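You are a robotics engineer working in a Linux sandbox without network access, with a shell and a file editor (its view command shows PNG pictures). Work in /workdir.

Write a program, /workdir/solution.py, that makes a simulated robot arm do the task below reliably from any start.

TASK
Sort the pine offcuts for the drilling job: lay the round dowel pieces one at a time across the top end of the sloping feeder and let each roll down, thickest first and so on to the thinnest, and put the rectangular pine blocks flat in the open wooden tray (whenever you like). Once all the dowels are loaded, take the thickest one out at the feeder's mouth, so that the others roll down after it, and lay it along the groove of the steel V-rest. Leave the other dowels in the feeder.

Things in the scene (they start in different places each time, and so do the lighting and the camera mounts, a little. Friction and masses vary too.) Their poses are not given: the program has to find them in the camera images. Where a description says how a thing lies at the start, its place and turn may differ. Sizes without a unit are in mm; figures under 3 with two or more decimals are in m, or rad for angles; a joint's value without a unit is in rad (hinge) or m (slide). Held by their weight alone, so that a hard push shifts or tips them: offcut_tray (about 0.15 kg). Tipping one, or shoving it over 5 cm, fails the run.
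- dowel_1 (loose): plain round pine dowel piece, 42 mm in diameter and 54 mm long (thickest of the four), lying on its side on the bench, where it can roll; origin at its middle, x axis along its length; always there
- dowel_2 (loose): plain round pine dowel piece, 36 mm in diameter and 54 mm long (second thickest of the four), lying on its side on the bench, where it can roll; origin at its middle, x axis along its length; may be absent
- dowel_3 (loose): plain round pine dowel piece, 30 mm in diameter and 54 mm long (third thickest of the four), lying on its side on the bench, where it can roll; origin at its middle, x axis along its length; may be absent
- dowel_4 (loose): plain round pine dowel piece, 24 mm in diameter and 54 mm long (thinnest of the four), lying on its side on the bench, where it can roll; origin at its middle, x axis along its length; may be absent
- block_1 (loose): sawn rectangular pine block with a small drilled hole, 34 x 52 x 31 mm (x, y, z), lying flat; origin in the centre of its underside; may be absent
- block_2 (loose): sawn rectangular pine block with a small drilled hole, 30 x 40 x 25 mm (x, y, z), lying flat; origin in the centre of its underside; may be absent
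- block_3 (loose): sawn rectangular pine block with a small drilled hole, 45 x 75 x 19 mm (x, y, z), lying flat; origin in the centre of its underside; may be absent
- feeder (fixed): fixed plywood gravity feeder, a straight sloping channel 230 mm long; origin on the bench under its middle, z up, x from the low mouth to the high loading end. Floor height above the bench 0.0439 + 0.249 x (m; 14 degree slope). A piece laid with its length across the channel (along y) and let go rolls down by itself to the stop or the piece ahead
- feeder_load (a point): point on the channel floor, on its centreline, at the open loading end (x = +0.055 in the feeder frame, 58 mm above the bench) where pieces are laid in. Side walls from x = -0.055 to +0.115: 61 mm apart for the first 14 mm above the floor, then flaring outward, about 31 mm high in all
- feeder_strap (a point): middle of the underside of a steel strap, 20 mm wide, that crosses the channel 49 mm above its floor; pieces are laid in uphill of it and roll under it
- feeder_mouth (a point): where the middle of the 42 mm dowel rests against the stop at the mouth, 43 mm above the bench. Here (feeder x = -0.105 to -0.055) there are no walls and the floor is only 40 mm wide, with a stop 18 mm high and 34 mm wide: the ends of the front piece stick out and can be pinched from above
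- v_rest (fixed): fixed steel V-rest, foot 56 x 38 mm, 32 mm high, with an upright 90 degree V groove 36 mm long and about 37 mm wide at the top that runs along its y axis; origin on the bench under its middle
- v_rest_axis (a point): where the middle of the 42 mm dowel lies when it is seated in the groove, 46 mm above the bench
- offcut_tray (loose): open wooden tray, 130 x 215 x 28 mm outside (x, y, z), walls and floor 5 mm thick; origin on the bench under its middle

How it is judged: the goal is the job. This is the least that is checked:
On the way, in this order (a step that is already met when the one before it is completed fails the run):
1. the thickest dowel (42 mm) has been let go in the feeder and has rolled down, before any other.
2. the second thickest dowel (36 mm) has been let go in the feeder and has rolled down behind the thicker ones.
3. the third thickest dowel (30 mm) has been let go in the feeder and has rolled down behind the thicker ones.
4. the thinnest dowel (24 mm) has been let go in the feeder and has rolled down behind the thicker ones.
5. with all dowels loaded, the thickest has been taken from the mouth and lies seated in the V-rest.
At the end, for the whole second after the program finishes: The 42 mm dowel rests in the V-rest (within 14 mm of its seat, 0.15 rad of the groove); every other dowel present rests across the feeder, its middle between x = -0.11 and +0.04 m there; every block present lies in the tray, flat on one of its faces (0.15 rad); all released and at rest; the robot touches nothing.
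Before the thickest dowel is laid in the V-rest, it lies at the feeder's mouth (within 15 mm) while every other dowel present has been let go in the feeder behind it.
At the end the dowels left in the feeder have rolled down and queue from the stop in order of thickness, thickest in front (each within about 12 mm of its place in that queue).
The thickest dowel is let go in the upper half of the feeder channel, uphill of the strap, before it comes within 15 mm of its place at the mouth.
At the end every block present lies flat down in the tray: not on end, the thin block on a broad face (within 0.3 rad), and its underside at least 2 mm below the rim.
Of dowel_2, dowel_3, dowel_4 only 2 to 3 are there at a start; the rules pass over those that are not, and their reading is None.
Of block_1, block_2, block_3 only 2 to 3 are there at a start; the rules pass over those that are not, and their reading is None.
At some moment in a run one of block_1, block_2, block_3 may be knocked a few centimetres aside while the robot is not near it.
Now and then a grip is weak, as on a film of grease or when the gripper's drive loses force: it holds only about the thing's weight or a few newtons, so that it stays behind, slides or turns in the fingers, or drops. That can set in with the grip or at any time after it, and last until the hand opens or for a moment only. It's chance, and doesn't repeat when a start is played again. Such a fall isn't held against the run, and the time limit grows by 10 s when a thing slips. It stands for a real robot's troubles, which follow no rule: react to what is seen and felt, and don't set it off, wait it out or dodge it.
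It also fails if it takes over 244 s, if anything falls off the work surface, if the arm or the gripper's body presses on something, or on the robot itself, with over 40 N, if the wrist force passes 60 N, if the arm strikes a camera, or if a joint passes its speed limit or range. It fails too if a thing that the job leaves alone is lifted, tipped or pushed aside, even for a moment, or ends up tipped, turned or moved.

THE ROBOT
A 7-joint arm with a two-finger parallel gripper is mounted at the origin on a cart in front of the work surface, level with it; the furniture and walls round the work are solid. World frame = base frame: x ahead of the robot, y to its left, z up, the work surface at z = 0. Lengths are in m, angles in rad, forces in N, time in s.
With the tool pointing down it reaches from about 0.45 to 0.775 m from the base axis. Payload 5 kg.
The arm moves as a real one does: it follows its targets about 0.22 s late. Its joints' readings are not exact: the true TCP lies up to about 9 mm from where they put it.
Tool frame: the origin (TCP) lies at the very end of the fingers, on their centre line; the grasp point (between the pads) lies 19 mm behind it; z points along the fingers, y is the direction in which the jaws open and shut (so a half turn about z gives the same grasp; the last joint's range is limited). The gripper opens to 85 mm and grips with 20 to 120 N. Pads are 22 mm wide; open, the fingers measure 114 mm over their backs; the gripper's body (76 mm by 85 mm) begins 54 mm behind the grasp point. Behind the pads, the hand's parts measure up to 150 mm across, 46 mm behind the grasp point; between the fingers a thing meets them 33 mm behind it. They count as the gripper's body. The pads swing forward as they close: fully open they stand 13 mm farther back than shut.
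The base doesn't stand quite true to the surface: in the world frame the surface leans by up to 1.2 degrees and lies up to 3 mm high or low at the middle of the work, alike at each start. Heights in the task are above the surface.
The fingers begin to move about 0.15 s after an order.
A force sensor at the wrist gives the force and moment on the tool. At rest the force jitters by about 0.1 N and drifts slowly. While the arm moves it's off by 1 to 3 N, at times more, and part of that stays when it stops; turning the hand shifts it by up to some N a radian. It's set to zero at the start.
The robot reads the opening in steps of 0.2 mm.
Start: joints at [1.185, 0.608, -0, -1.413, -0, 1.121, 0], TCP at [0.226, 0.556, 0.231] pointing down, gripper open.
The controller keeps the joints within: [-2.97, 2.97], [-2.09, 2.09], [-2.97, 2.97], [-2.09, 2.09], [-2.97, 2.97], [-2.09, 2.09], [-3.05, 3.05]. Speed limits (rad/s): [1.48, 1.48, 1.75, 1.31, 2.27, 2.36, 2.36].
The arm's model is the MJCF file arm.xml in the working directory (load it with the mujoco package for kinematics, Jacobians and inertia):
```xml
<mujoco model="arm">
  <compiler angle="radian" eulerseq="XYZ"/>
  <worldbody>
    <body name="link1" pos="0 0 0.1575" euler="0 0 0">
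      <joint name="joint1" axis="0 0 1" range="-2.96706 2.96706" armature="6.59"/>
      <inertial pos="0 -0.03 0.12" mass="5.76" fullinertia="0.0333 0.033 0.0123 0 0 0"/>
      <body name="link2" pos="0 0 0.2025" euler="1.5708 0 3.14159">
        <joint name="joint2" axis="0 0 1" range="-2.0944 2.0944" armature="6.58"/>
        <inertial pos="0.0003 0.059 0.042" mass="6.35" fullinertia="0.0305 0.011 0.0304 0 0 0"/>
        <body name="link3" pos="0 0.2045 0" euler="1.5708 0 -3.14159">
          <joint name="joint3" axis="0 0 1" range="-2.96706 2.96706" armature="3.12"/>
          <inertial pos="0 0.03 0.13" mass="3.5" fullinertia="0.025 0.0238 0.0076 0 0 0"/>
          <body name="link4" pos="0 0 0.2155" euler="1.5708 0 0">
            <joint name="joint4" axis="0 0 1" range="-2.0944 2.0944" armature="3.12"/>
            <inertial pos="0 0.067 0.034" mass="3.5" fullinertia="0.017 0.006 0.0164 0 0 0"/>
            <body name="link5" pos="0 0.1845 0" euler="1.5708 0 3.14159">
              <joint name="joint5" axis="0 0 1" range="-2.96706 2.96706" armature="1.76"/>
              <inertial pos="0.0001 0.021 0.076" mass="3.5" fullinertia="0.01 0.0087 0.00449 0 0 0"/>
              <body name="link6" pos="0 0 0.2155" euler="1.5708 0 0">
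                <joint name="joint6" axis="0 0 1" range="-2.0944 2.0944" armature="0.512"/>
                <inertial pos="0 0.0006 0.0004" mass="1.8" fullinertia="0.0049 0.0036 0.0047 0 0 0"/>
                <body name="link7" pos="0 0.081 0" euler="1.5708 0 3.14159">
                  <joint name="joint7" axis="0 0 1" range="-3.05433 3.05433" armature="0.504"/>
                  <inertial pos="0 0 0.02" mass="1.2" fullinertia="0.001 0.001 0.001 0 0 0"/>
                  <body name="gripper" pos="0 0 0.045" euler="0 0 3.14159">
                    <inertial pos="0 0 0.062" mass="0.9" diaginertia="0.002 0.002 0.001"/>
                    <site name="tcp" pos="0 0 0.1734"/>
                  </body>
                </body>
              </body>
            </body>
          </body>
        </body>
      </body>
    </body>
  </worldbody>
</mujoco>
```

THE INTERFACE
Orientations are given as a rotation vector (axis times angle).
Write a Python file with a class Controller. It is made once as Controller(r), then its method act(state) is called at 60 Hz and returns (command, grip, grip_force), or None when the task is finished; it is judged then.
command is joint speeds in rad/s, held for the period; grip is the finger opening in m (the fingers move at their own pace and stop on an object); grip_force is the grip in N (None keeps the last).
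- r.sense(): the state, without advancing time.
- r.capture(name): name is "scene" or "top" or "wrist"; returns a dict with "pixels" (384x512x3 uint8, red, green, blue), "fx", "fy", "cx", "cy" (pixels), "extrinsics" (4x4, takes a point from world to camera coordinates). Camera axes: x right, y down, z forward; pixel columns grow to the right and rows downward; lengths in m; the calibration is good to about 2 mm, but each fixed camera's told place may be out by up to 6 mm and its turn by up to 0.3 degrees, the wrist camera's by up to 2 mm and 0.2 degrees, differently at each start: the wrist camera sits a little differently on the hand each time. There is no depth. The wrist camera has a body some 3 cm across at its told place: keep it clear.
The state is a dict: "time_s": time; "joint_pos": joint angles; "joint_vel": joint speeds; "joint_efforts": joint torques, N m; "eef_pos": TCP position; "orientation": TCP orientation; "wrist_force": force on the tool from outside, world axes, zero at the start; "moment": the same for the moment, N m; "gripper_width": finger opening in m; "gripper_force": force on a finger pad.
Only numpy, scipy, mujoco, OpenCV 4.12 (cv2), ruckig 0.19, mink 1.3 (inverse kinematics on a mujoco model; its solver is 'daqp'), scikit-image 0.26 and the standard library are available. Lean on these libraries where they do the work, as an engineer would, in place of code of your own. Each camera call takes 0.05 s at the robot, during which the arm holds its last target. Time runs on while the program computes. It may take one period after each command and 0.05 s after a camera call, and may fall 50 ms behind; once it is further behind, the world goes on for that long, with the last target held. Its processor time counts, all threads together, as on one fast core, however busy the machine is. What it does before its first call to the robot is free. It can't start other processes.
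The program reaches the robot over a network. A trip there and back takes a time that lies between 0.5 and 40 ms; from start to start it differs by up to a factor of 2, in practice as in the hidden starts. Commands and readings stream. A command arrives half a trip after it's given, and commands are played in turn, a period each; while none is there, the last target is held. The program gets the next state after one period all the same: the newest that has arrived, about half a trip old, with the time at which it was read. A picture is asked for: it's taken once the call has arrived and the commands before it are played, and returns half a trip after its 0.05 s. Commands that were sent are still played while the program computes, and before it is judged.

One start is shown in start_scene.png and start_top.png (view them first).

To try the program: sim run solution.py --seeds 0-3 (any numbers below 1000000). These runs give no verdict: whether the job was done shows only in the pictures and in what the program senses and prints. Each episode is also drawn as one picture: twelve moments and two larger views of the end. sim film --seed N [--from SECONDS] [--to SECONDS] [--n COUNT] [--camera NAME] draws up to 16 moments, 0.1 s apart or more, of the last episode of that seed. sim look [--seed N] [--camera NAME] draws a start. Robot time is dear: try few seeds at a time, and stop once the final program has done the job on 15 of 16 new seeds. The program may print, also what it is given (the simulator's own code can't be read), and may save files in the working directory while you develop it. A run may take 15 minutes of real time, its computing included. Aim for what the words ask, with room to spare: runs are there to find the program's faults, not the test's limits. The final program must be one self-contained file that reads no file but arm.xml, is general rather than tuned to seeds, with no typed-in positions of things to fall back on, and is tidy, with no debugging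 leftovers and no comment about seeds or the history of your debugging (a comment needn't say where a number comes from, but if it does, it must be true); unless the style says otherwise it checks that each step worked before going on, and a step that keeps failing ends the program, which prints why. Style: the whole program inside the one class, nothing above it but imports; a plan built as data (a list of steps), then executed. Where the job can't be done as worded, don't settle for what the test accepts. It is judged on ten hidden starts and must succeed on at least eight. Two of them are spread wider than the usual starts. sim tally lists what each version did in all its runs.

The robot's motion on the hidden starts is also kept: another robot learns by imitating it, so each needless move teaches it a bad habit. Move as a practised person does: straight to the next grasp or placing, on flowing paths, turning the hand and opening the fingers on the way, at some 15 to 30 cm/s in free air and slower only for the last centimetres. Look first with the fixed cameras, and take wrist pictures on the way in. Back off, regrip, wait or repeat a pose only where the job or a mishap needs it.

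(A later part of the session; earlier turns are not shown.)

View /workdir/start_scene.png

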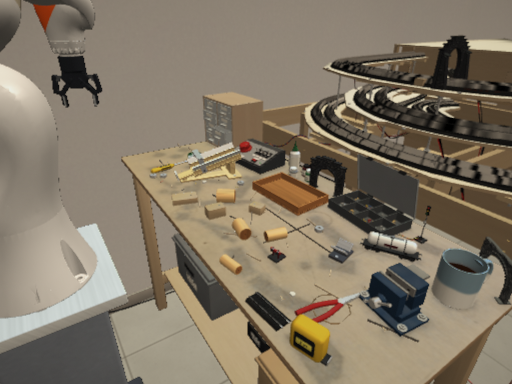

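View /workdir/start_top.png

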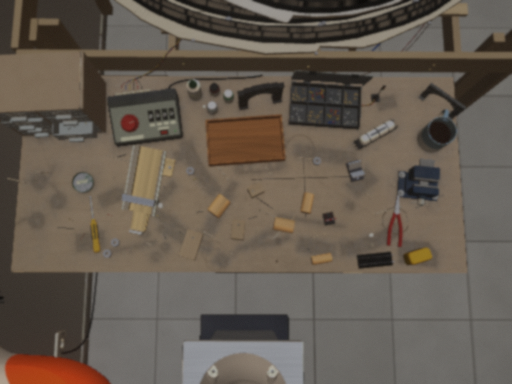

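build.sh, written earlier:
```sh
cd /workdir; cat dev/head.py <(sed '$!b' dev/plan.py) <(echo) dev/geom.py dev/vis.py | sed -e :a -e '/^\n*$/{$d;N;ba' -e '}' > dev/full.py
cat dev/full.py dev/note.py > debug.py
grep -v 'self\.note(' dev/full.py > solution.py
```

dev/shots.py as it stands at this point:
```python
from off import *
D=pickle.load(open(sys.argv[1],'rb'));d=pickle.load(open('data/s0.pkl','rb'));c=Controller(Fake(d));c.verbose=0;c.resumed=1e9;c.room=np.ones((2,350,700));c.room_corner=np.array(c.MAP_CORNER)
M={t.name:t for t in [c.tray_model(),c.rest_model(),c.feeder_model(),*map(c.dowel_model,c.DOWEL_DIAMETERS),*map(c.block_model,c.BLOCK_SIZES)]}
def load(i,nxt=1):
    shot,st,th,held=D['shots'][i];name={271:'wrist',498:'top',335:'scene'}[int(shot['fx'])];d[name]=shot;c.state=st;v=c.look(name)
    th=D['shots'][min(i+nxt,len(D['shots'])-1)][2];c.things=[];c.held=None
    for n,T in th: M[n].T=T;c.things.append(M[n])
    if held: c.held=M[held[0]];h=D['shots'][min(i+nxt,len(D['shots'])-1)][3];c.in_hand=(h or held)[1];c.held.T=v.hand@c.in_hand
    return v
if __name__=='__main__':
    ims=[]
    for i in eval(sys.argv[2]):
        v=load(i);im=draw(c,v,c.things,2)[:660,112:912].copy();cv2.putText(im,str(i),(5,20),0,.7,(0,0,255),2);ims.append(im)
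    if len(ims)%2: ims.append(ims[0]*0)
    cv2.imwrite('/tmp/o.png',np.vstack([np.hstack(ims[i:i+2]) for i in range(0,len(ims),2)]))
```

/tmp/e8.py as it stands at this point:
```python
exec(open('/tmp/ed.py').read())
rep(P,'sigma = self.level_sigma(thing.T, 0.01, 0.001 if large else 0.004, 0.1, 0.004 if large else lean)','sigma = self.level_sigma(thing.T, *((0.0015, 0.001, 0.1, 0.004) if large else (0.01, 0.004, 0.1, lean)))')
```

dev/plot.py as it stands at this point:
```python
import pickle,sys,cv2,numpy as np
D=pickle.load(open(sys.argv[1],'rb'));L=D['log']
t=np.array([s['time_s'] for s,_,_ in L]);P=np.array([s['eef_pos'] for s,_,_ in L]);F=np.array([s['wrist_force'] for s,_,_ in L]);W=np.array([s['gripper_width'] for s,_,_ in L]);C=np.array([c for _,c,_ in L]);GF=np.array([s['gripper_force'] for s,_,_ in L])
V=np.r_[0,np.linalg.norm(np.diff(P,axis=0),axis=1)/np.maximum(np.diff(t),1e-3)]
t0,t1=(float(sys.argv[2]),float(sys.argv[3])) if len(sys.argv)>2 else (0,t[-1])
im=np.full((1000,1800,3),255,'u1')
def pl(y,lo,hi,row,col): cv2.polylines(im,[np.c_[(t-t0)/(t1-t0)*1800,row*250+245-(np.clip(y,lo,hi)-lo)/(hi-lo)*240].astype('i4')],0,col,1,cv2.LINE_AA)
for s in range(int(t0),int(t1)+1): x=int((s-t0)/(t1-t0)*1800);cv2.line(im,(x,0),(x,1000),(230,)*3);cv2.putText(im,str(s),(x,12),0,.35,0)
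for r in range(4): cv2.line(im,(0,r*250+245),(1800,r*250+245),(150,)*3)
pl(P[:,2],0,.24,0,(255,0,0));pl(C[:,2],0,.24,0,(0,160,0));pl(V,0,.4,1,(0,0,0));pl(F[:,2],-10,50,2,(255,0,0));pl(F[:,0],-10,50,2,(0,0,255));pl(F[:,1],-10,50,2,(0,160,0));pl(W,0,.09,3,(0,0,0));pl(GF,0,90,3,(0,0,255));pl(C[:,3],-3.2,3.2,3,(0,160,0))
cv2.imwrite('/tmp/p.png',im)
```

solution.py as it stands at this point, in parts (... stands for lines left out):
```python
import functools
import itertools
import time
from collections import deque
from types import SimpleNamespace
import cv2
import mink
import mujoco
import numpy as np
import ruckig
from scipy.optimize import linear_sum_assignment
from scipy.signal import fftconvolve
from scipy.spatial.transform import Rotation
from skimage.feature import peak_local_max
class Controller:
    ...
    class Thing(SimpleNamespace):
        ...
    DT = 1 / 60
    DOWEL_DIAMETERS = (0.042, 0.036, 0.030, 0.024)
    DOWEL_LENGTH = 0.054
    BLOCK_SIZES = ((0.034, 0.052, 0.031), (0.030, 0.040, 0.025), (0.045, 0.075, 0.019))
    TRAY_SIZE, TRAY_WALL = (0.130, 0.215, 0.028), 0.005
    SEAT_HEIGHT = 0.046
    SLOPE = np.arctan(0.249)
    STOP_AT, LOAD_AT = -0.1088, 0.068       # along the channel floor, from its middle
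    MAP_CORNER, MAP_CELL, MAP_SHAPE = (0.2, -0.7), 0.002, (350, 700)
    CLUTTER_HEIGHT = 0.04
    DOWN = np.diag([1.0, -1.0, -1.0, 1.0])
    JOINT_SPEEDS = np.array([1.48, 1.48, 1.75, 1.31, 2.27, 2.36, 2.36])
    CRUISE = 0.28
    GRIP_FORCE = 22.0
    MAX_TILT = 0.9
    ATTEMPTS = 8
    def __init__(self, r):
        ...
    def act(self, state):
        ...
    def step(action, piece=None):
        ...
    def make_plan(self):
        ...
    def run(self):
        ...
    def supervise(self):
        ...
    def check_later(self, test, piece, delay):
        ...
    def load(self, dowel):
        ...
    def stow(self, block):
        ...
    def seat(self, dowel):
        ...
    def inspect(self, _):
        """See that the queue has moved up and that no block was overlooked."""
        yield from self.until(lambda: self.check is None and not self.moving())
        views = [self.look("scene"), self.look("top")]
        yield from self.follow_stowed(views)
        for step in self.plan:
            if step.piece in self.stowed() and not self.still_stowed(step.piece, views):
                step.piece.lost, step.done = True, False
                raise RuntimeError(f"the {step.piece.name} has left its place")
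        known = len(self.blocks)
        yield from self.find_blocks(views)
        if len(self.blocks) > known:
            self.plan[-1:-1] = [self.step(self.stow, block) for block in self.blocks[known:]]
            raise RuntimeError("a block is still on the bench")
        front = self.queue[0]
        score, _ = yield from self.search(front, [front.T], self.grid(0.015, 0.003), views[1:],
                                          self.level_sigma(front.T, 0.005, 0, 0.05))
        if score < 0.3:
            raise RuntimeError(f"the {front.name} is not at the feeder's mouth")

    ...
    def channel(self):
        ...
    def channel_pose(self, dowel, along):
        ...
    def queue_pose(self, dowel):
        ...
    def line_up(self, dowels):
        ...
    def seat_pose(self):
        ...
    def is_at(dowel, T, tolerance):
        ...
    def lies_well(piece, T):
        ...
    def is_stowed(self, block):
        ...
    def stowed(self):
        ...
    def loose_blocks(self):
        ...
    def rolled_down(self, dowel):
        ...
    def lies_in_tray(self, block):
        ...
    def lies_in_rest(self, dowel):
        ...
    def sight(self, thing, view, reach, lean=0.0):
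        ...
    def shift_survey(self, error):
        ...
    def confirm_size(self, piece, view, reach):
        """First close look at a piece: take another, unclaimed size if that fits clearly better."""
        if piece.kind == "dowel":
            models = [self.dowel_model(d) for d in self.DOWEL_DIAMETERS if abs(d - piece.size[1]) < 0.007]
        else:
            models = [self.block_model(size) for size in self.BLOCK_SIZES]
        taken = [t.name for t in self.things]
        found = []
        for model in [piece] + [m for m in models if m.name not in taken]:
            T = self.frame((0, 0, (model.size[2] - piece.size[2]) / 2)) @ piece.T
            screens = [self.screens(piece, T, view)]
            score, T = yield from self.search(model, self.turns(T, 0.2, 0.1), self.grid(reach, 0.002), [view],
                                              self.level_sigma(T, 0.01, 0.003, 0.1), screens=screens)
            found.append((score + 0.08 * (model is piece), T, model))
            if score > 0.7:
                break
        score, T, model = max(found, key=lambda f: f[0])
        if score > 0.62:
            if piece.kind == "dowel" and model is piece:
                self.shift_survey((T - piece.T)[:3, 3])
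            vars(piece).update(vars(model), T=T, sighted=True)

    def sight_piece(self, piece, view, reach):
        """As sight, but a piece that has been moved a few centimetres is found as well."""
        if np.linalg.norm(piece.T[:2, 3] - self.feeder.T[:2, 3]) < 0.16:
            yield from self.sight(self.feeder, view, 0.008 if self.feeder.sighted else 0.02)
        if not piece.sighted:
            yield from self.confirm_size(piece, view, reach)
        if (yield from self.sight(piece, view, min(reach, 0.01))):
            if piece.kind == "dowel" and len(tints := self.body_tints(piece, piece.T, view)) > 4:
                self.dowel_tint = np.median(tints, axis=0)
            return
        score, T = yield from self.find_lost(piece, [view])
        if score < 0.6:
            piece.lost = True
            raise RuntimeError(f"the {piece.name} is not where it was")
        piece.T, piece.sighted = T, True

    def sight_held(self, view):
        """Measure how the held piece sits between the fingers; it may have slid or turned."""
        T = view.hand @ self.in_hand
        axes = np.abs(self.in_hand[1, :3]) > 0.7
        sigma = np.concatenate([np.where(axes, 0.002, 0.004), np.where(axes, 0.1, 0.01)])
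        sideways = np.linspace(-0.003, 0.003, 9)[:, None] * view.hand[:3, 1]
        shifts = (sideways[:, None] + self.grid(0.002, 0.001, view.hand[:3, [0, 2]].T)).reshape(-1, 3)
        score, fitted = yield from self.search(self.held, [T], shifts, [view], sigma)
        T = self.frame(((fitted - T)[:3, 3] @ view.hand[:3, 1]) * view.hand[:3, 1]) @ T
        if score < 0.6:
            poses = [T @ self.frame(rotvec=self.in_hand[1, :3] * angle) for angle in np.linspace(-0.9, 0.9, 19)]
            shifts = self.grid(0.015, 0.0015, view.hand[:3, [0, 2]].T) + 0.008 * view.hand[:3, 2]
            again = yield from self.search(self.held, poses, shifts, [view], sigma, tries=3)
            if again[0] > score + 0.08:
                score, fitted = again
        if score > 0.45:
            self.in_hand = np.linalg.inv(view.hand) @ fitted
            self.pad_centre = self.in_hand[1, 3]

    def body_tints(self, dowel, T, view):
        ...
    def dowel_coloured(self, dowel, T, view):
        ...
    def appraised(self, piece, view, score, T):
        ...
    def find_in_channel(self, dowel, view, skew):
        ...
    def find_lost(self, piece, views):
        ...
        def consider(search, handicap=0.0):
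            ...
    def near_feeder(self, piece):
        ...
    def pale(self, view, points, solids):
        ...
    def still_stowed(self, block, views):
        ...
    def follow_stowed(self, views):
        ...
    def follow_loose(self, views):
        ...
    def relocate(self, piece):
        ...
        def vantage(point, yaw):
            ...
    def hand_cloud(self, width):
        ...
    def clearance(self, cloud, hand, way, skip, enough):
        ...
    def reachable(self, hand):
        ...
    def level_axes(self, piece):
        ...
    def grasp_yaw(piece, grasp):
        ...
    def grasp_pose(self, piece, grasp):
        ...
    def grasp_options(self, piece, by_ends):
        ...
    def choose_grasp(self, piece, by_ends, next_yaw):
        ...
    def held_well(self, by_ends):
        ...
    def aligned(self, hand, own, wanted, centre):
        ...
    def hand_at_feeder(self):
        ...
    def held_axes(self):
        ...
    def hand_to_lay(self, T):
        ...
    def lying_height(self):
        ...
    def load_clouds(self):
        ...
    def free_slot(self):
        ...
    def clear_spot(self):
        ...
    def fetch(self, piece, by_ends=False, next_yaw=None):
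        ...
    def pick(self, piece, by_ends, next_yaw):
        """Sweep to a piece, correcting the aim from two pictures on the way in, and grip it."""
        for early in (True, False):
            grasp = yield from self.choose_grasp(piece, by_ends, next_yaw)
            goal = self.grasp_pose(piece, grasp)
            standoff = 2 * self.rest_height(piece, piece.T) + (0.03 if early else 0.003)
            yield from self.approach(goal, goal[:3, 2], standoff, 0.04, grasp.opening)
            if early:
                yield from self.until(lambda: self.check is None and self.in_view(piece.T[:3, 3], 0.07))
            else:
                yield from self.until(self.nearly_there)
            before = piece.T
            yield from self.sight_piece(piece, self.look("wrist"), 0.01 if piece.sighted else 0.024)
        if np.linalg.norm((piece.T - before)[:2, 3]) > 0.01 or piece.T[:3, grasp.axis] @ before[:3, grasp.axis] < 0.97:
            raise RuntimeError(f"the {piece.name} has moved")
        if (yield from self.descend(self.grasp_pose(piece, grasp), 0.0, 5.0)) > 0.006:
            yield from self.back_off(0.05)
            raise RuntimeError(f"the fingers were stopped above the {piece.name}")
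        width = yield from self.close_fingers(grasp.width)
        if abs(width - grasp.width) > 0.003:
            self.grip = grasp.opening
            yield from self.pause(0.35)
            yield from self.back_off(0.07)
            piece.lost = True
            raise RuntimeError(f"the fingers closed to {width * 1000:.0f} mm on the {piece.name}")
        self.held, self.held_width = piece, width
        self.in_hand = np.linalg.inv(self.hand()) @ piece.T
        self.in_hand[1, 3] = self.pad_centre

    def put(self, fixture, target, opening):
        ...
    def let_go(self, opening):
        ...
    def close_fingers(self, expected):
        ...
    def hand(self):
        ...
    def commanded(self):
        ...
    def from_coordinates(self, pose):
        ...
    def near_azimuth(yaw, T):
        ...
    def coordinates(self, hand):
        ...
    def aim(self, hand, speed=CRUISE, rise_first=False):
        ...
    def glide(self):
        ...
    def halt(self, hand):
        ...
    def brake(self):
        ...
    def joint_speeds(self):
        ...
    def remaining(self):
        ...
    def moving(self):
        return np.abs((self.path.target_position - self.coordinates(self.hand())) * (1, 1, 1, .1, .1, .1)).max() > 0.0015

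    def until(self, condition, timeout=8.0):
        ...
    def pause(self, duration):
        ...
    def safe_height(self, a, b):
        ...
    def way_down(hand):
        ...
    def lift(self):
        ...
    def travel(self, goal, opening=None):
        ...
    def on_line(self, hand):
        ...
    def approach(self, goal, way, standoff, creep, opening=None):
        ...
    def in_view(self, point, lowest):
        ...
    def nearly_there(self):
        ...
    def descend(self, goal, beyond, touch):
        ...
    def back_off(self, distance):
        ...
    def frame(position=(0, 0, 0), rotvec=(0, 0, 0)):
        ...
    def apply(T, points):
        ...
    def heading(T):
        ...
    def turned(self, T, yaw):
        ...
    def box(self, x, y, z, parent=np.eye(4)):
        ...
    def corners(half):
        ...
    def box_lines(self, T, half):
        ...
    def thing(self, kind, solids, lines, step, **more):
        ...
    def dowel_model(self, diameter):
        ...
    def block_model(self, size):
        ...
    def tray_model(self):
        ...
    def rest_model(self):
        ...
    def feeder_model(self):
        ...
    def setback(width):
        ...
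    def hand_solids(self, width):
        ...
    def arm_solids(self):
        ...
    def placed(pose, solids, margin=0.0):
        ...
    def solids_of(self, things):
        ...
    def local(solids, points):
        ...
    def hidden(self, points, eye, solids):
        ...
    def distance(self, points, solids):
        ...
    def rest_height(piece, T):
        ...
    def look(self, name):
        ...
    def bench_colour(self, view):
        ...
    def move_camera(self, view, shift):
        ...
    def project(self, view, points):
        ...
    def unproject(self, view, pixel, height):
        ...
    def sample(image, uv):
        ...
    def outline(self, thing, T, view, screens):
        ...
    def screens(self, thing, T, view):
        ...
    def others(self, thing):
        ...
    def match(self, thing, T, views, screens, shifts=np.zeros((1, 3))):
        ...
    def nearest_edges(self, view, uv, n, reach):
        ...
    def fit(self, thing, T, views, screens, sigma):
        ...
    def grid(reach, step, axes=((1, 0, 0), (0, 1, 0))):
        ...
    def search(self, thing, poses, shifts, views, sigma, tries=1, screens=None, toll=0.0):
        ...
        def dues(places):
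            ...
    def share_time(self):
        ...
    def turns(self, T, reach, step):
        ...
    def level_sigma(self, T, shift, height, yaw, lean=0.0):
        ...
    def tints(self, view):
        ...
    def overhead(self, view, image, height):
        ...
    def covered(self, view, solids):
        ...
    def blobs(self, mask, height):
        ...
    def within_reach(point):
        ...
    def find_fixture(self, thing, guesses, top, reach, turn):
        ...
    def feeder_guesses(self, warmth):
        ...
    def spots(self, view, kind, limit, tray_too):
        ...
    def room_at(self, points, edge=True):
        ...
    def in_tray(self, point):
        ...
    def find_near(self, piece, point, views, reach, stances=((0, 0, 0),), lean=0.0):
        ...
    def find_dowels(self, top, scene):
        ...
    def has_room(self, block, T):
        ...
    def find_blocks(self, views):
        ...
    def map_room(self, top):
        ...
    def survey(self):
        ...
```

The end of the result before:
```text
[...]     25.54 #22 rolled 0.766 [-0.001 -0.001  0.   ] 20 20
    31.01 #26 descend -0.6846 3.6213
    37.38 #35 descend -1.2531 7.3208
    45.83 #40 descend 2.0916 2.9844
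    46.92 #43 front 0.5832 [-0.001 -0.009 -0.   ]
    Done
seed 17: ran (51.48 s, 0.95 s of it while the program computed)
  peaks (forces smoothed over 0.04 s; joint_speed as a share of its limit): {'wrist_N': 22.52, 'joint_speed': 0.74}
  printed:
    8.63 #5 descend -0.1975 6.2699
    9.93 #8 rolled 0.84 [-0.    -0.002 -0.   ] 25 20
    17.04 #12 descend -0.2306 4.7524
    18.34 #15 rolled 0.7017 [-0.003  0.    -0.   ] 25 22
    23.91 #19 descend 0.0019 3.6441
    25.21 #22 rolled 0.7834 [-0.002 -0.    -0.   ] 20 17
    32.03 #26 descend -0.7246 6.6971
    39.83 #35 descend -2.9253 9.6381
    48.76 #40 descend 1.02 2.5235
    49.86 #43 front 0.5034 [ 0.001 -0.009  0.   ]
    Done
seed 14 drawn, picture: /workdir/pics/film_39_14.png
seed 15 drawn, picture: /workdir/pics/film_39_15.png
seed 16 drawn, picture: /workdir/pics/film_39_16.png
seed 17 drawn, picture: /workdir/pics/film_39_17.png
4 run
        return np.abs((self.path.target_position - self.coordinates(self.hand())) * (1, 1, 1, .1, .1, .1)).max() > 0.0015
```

```bash
cd /workdir && export OMP_NUM_THREADS=1; grep -E "still|knocked" /tmp/out_14-17.txt | awk '{printf "%s|", $0} END{print ""}' | sed 's/    //g'; python dev/shots.py data/r14.pkl 36,41,42,43 ; cp /tmp/o.png /tmp/a.png;  python dev/shots.py data/r15.pkl 8,15,22,23;  python -c "
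import cv2,numpy as np
cv2.imwrite('/tmp/o.png',cv2.resize(np.vstack([cv2.imread(f'/tmp/{x}.png') for x in 'ao']),None,fx=.7,fy=.7,interpolation=cv2.INTER_AREA))"; grep -A200 "^seed 14" /tmp/out_14-17.txt | grep -E "^    (3[7-9]|4[0-6])\." | head -32
```

View /tmp/o.png

```text
9.47 #7 still 52 mm block 2 0.7641|9.48 #7 still 75 mm block 2 0.7287|17.90 #14 still 52 mm block 2 0.7542|17.92 #14 still 75 mm block 2 0.732|24.11 #21 still 52 mm block 2 0.7651|24.12 #21 still 75 mm block 2 0.7295|30.49 #28 still 52 mm block 2 0.7651|30.51 #28 still 75 mm block 2 0.7325|37.60 #35 still 52 mm block 2 0.7578|8.93 #7 still 75 mm block 2 0.7211|8.94 #7 still 52 mm block 2 0.6939|8.96 #7 still 40 mm block 2 0.6341|16.76 #14 still 75 mm block 2 0.7188|16.77 #14 still 52 mm block 2 0.6875|16.79 #14 still 40 mm block 2 0.6191|22.74 #21 still 75 mm block 2 0.7113|22.76 #21 still 52 mm block 2 0.6766|22.76 #21 still 40 mm block 2 0.6328|32.06 #30 still 52 mm block 2 0.591|32.08 #30 still 40 mm block 1 0.6334|38.54 #39 still 40 mm block 1 0.625|10.43 #7 still 52 mm block 2 0.6546|10.45 #7 still 75 mm block 2 0.6641|17.95 #14 still 52 mm block 2 0.6521|17.97 #14 still 75 mm block 2 0.6575|24.71 #21 still 52 mm block 2 0.6404|24.73 #21 still 75 mm block 2 0.6622|31.48 #28 still 52 mm block 1 0.6137|9.09 #7 still 52 mm block 2 0.691|9.11 #7 still 40 mm block 2 0.6136|17.52 #14 still 52 mm block 2 0.7021|17.52 #14 still 40 mm block 2 0.6681|24.38 #21 still 52 mm block 2 0.7042|24.39 #21 still 40 mm block 2 0.6057|32.50 #28 still 40 mm block 2 0.5959|
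    37.13 #33 descend -1.3823 4.567
    37.60 #35 still 52 mm block 2 0.7578
    37.60 #35 step stow 52 mm block
    37.60 #35 grasp {'axis': 0.0, 'turn': -1.571, 'roll': 0.0, 'pitch': 0.0, 'shift': 0.0, 'width': 0.034, 'opening': 0.056} 0.0206
    37.97 #36 sight 75 mm block 0.8896 [ 0.038 -0.165  0.009] [0.691 0.035 0.017] -0.0855
    39.50 #37 size [0.9] 52 mm block [-7.447 -2.424 -1.399]
    39.52 #37 sight 52 mm block 0.8245 [-0.078  0.009 -0.23 ] [ 0.435 -0.257  0.013] 0.8192
    39.52 #37 grasp {'axis': 0.0, 'turn': -1.571, 'roll': 0.0, 'pitch': 0.0, 'shift': 0.0, 'width': 0.034, 'opening': 0.056} 0.0139
    39.88 #38 sight 52 mm block 0.7966 [0.491 0.582 0.836] [ 0.435 -0.257  0.013] 0.8196
    40.72 #38 descend 1.4058 0.1513
    41.10 #38 gripped 0.0336 25.5386 [-0.6    0.589  5.659]
    41.10 #40 stray scene 0
    41.10 #40 stray top 0
    42.80 #41 sight tray 0.7093 [-2.131 -0.389 -1.024] [ 0.693 -0.022  0.003] 3.0522
    42.80 #41 held 0.7889 [-0.631  0.     0.145] [-0.003 -0.001 -0.001]
    42.80 #41 stray wrist 13
    42.90 #41 followed 75 mm block 0.8426 [0.681 0.042 0.016]
    43.31 #42 sight tray 0.6749 [0.186 0.174 0.343] [ 0.693 -0.022  0.003] 3.052
    43.31 #42 held 0.8191 [ 0.119  0.    -0.163] [-0.005  0.    -0.   ]
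    43.31 #42 stray wrist 12
    43.41 #42 followed 75 mm block 0.7897 [0.665 0.044 0.016]
    44.84 #42 descend -1.6896 10.2733
    45.31 #42 step seat 42 mm dowel
    45.31 #42 grasp {'axis': 0.0, 'turn': -1.571, 'roll': 0.0, 'pitch': 0.0, 'shift': 0.0, 'width': 0.054, 'opening': 0.076} 0.0129
    45.67 #43 sight 52 mm block 0.8489 [ 0.853 -0.356  0.09 ] [ 0.667 -0.047  0.022] 1.4788
```

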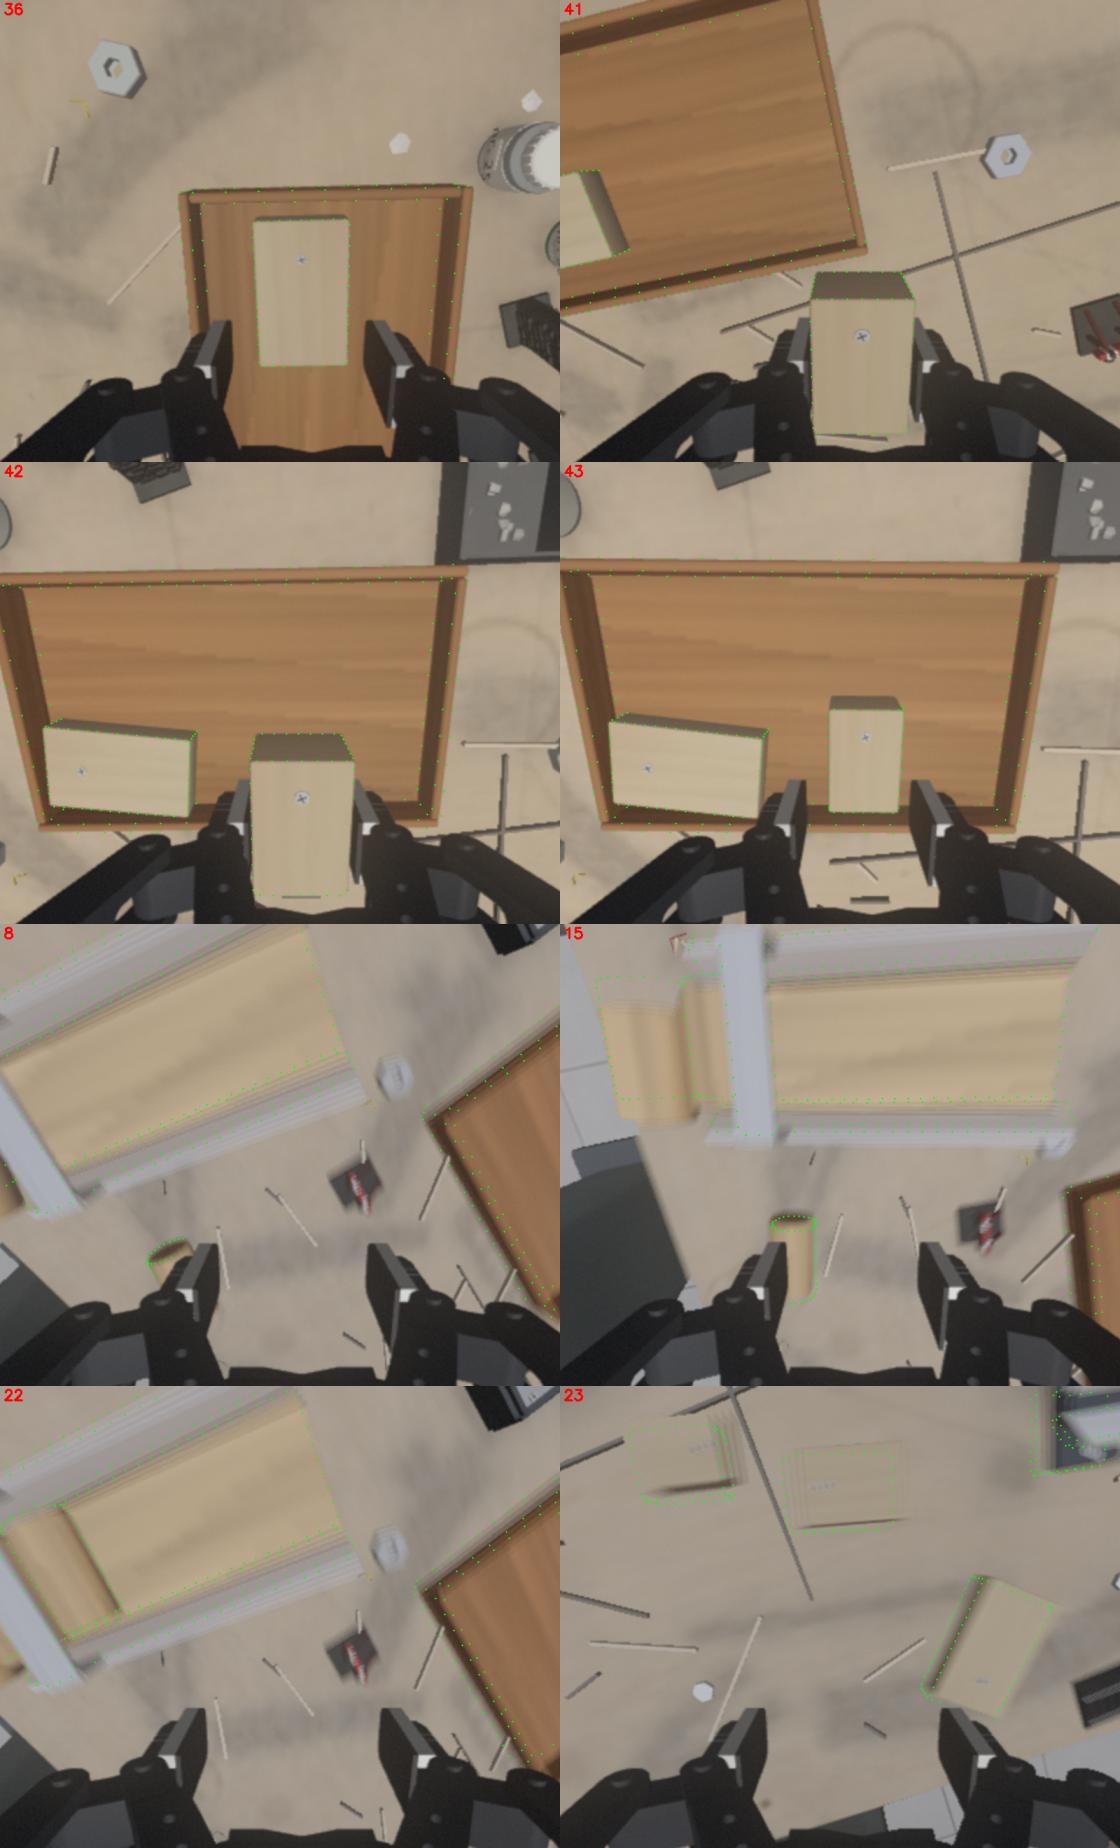

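```bash
cd /workdir && cat > /tmp/e12.py <<'E'
exec(open('/tmp/ed.py').read())
cut(P,'''        """Sweep to a piece, correcting''','''        if np.linalg.norm((piece.T - before)''','''        """Sweep to a piece, correcting the aim from two sightings on the way in, and grip it. The
        first picture is taken at speed and may be too blurred to count."""
        pictures = sightings = 0
        while sightings < 2:
            grasp = yield from self.choose_grasp(piece, by_ends, next_yaw)
            goal = self.grasp_pose(piece, grasp)
            standoff = 2 * self.rest_height(piece, piece.T) + (0.003 if sightings else 0.03)
            yield from self.approach(goal, goal[:3, 2], standoff, 0.04, grasp.opening)
            if pictures:
                yield from self.until(self.nearly_there)
            else:
                yield from self.until(lambda: self.check is None and self.in_view(piece.T[:3, 3], 0.07))
            before = piece.T
            if (yield from self.sight_piece(piece, self.look("wrist"), 0.01 if piece.sighted else 0.024)):
                sightings += 1
            elif pictures:
                piece.lost = True
                raise RuntimeError(f"the {piece.name} is not where it was")
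            pictures += 1
''')
rep(P,'''                self.dowel_tint = np.median(tints, axis=0)
            return
''','''                self.dowel_tint = np.median(tints, axis=0)
            return True
''')
rep(P,'''        if score < 0.6:
            piece.lost = True
            raise RuntimeError(f"the {piece.name} is not where it was")
        piece.T, piece.sighted = T, True
''','''        if score > 0.62:
            piece.T, piece.sighted = T, True
        return score > 0.62
''')
rep(P,'self.grid(0.015, 0.003), views[1:]','self.grid(0.018, 0.003), views[1:]')
rep(P,'''        return np.abs((self.path.target_position - self.coordinates(self.hand())) * (1, 1, 1, .1, .1, .1)).max() > 0.0015''','''        left = np.abs(self.path.target_position - self.coordinates(self.hand()))
        return left[:3].max() > 0.0015 or left[3:].max() > 0.015''')
E
python /tmp/e12.py; bash dev/build.sh; python dev/plot.py data/r16.pkl 0 24; cp /tmp/p.png /tmp/a.png; python dev/plot.py data/r16.pkl 24 48.5; python -c "
import cv2,numpy as np
cv2.imwrite('/tmp/p.png',np.vstack([cv2.imread(f'/tmp/{x}.png')[:750] for x in 'ap']))"
```

View /tmp/p.png

View /workdir/pics/film_39_15.png

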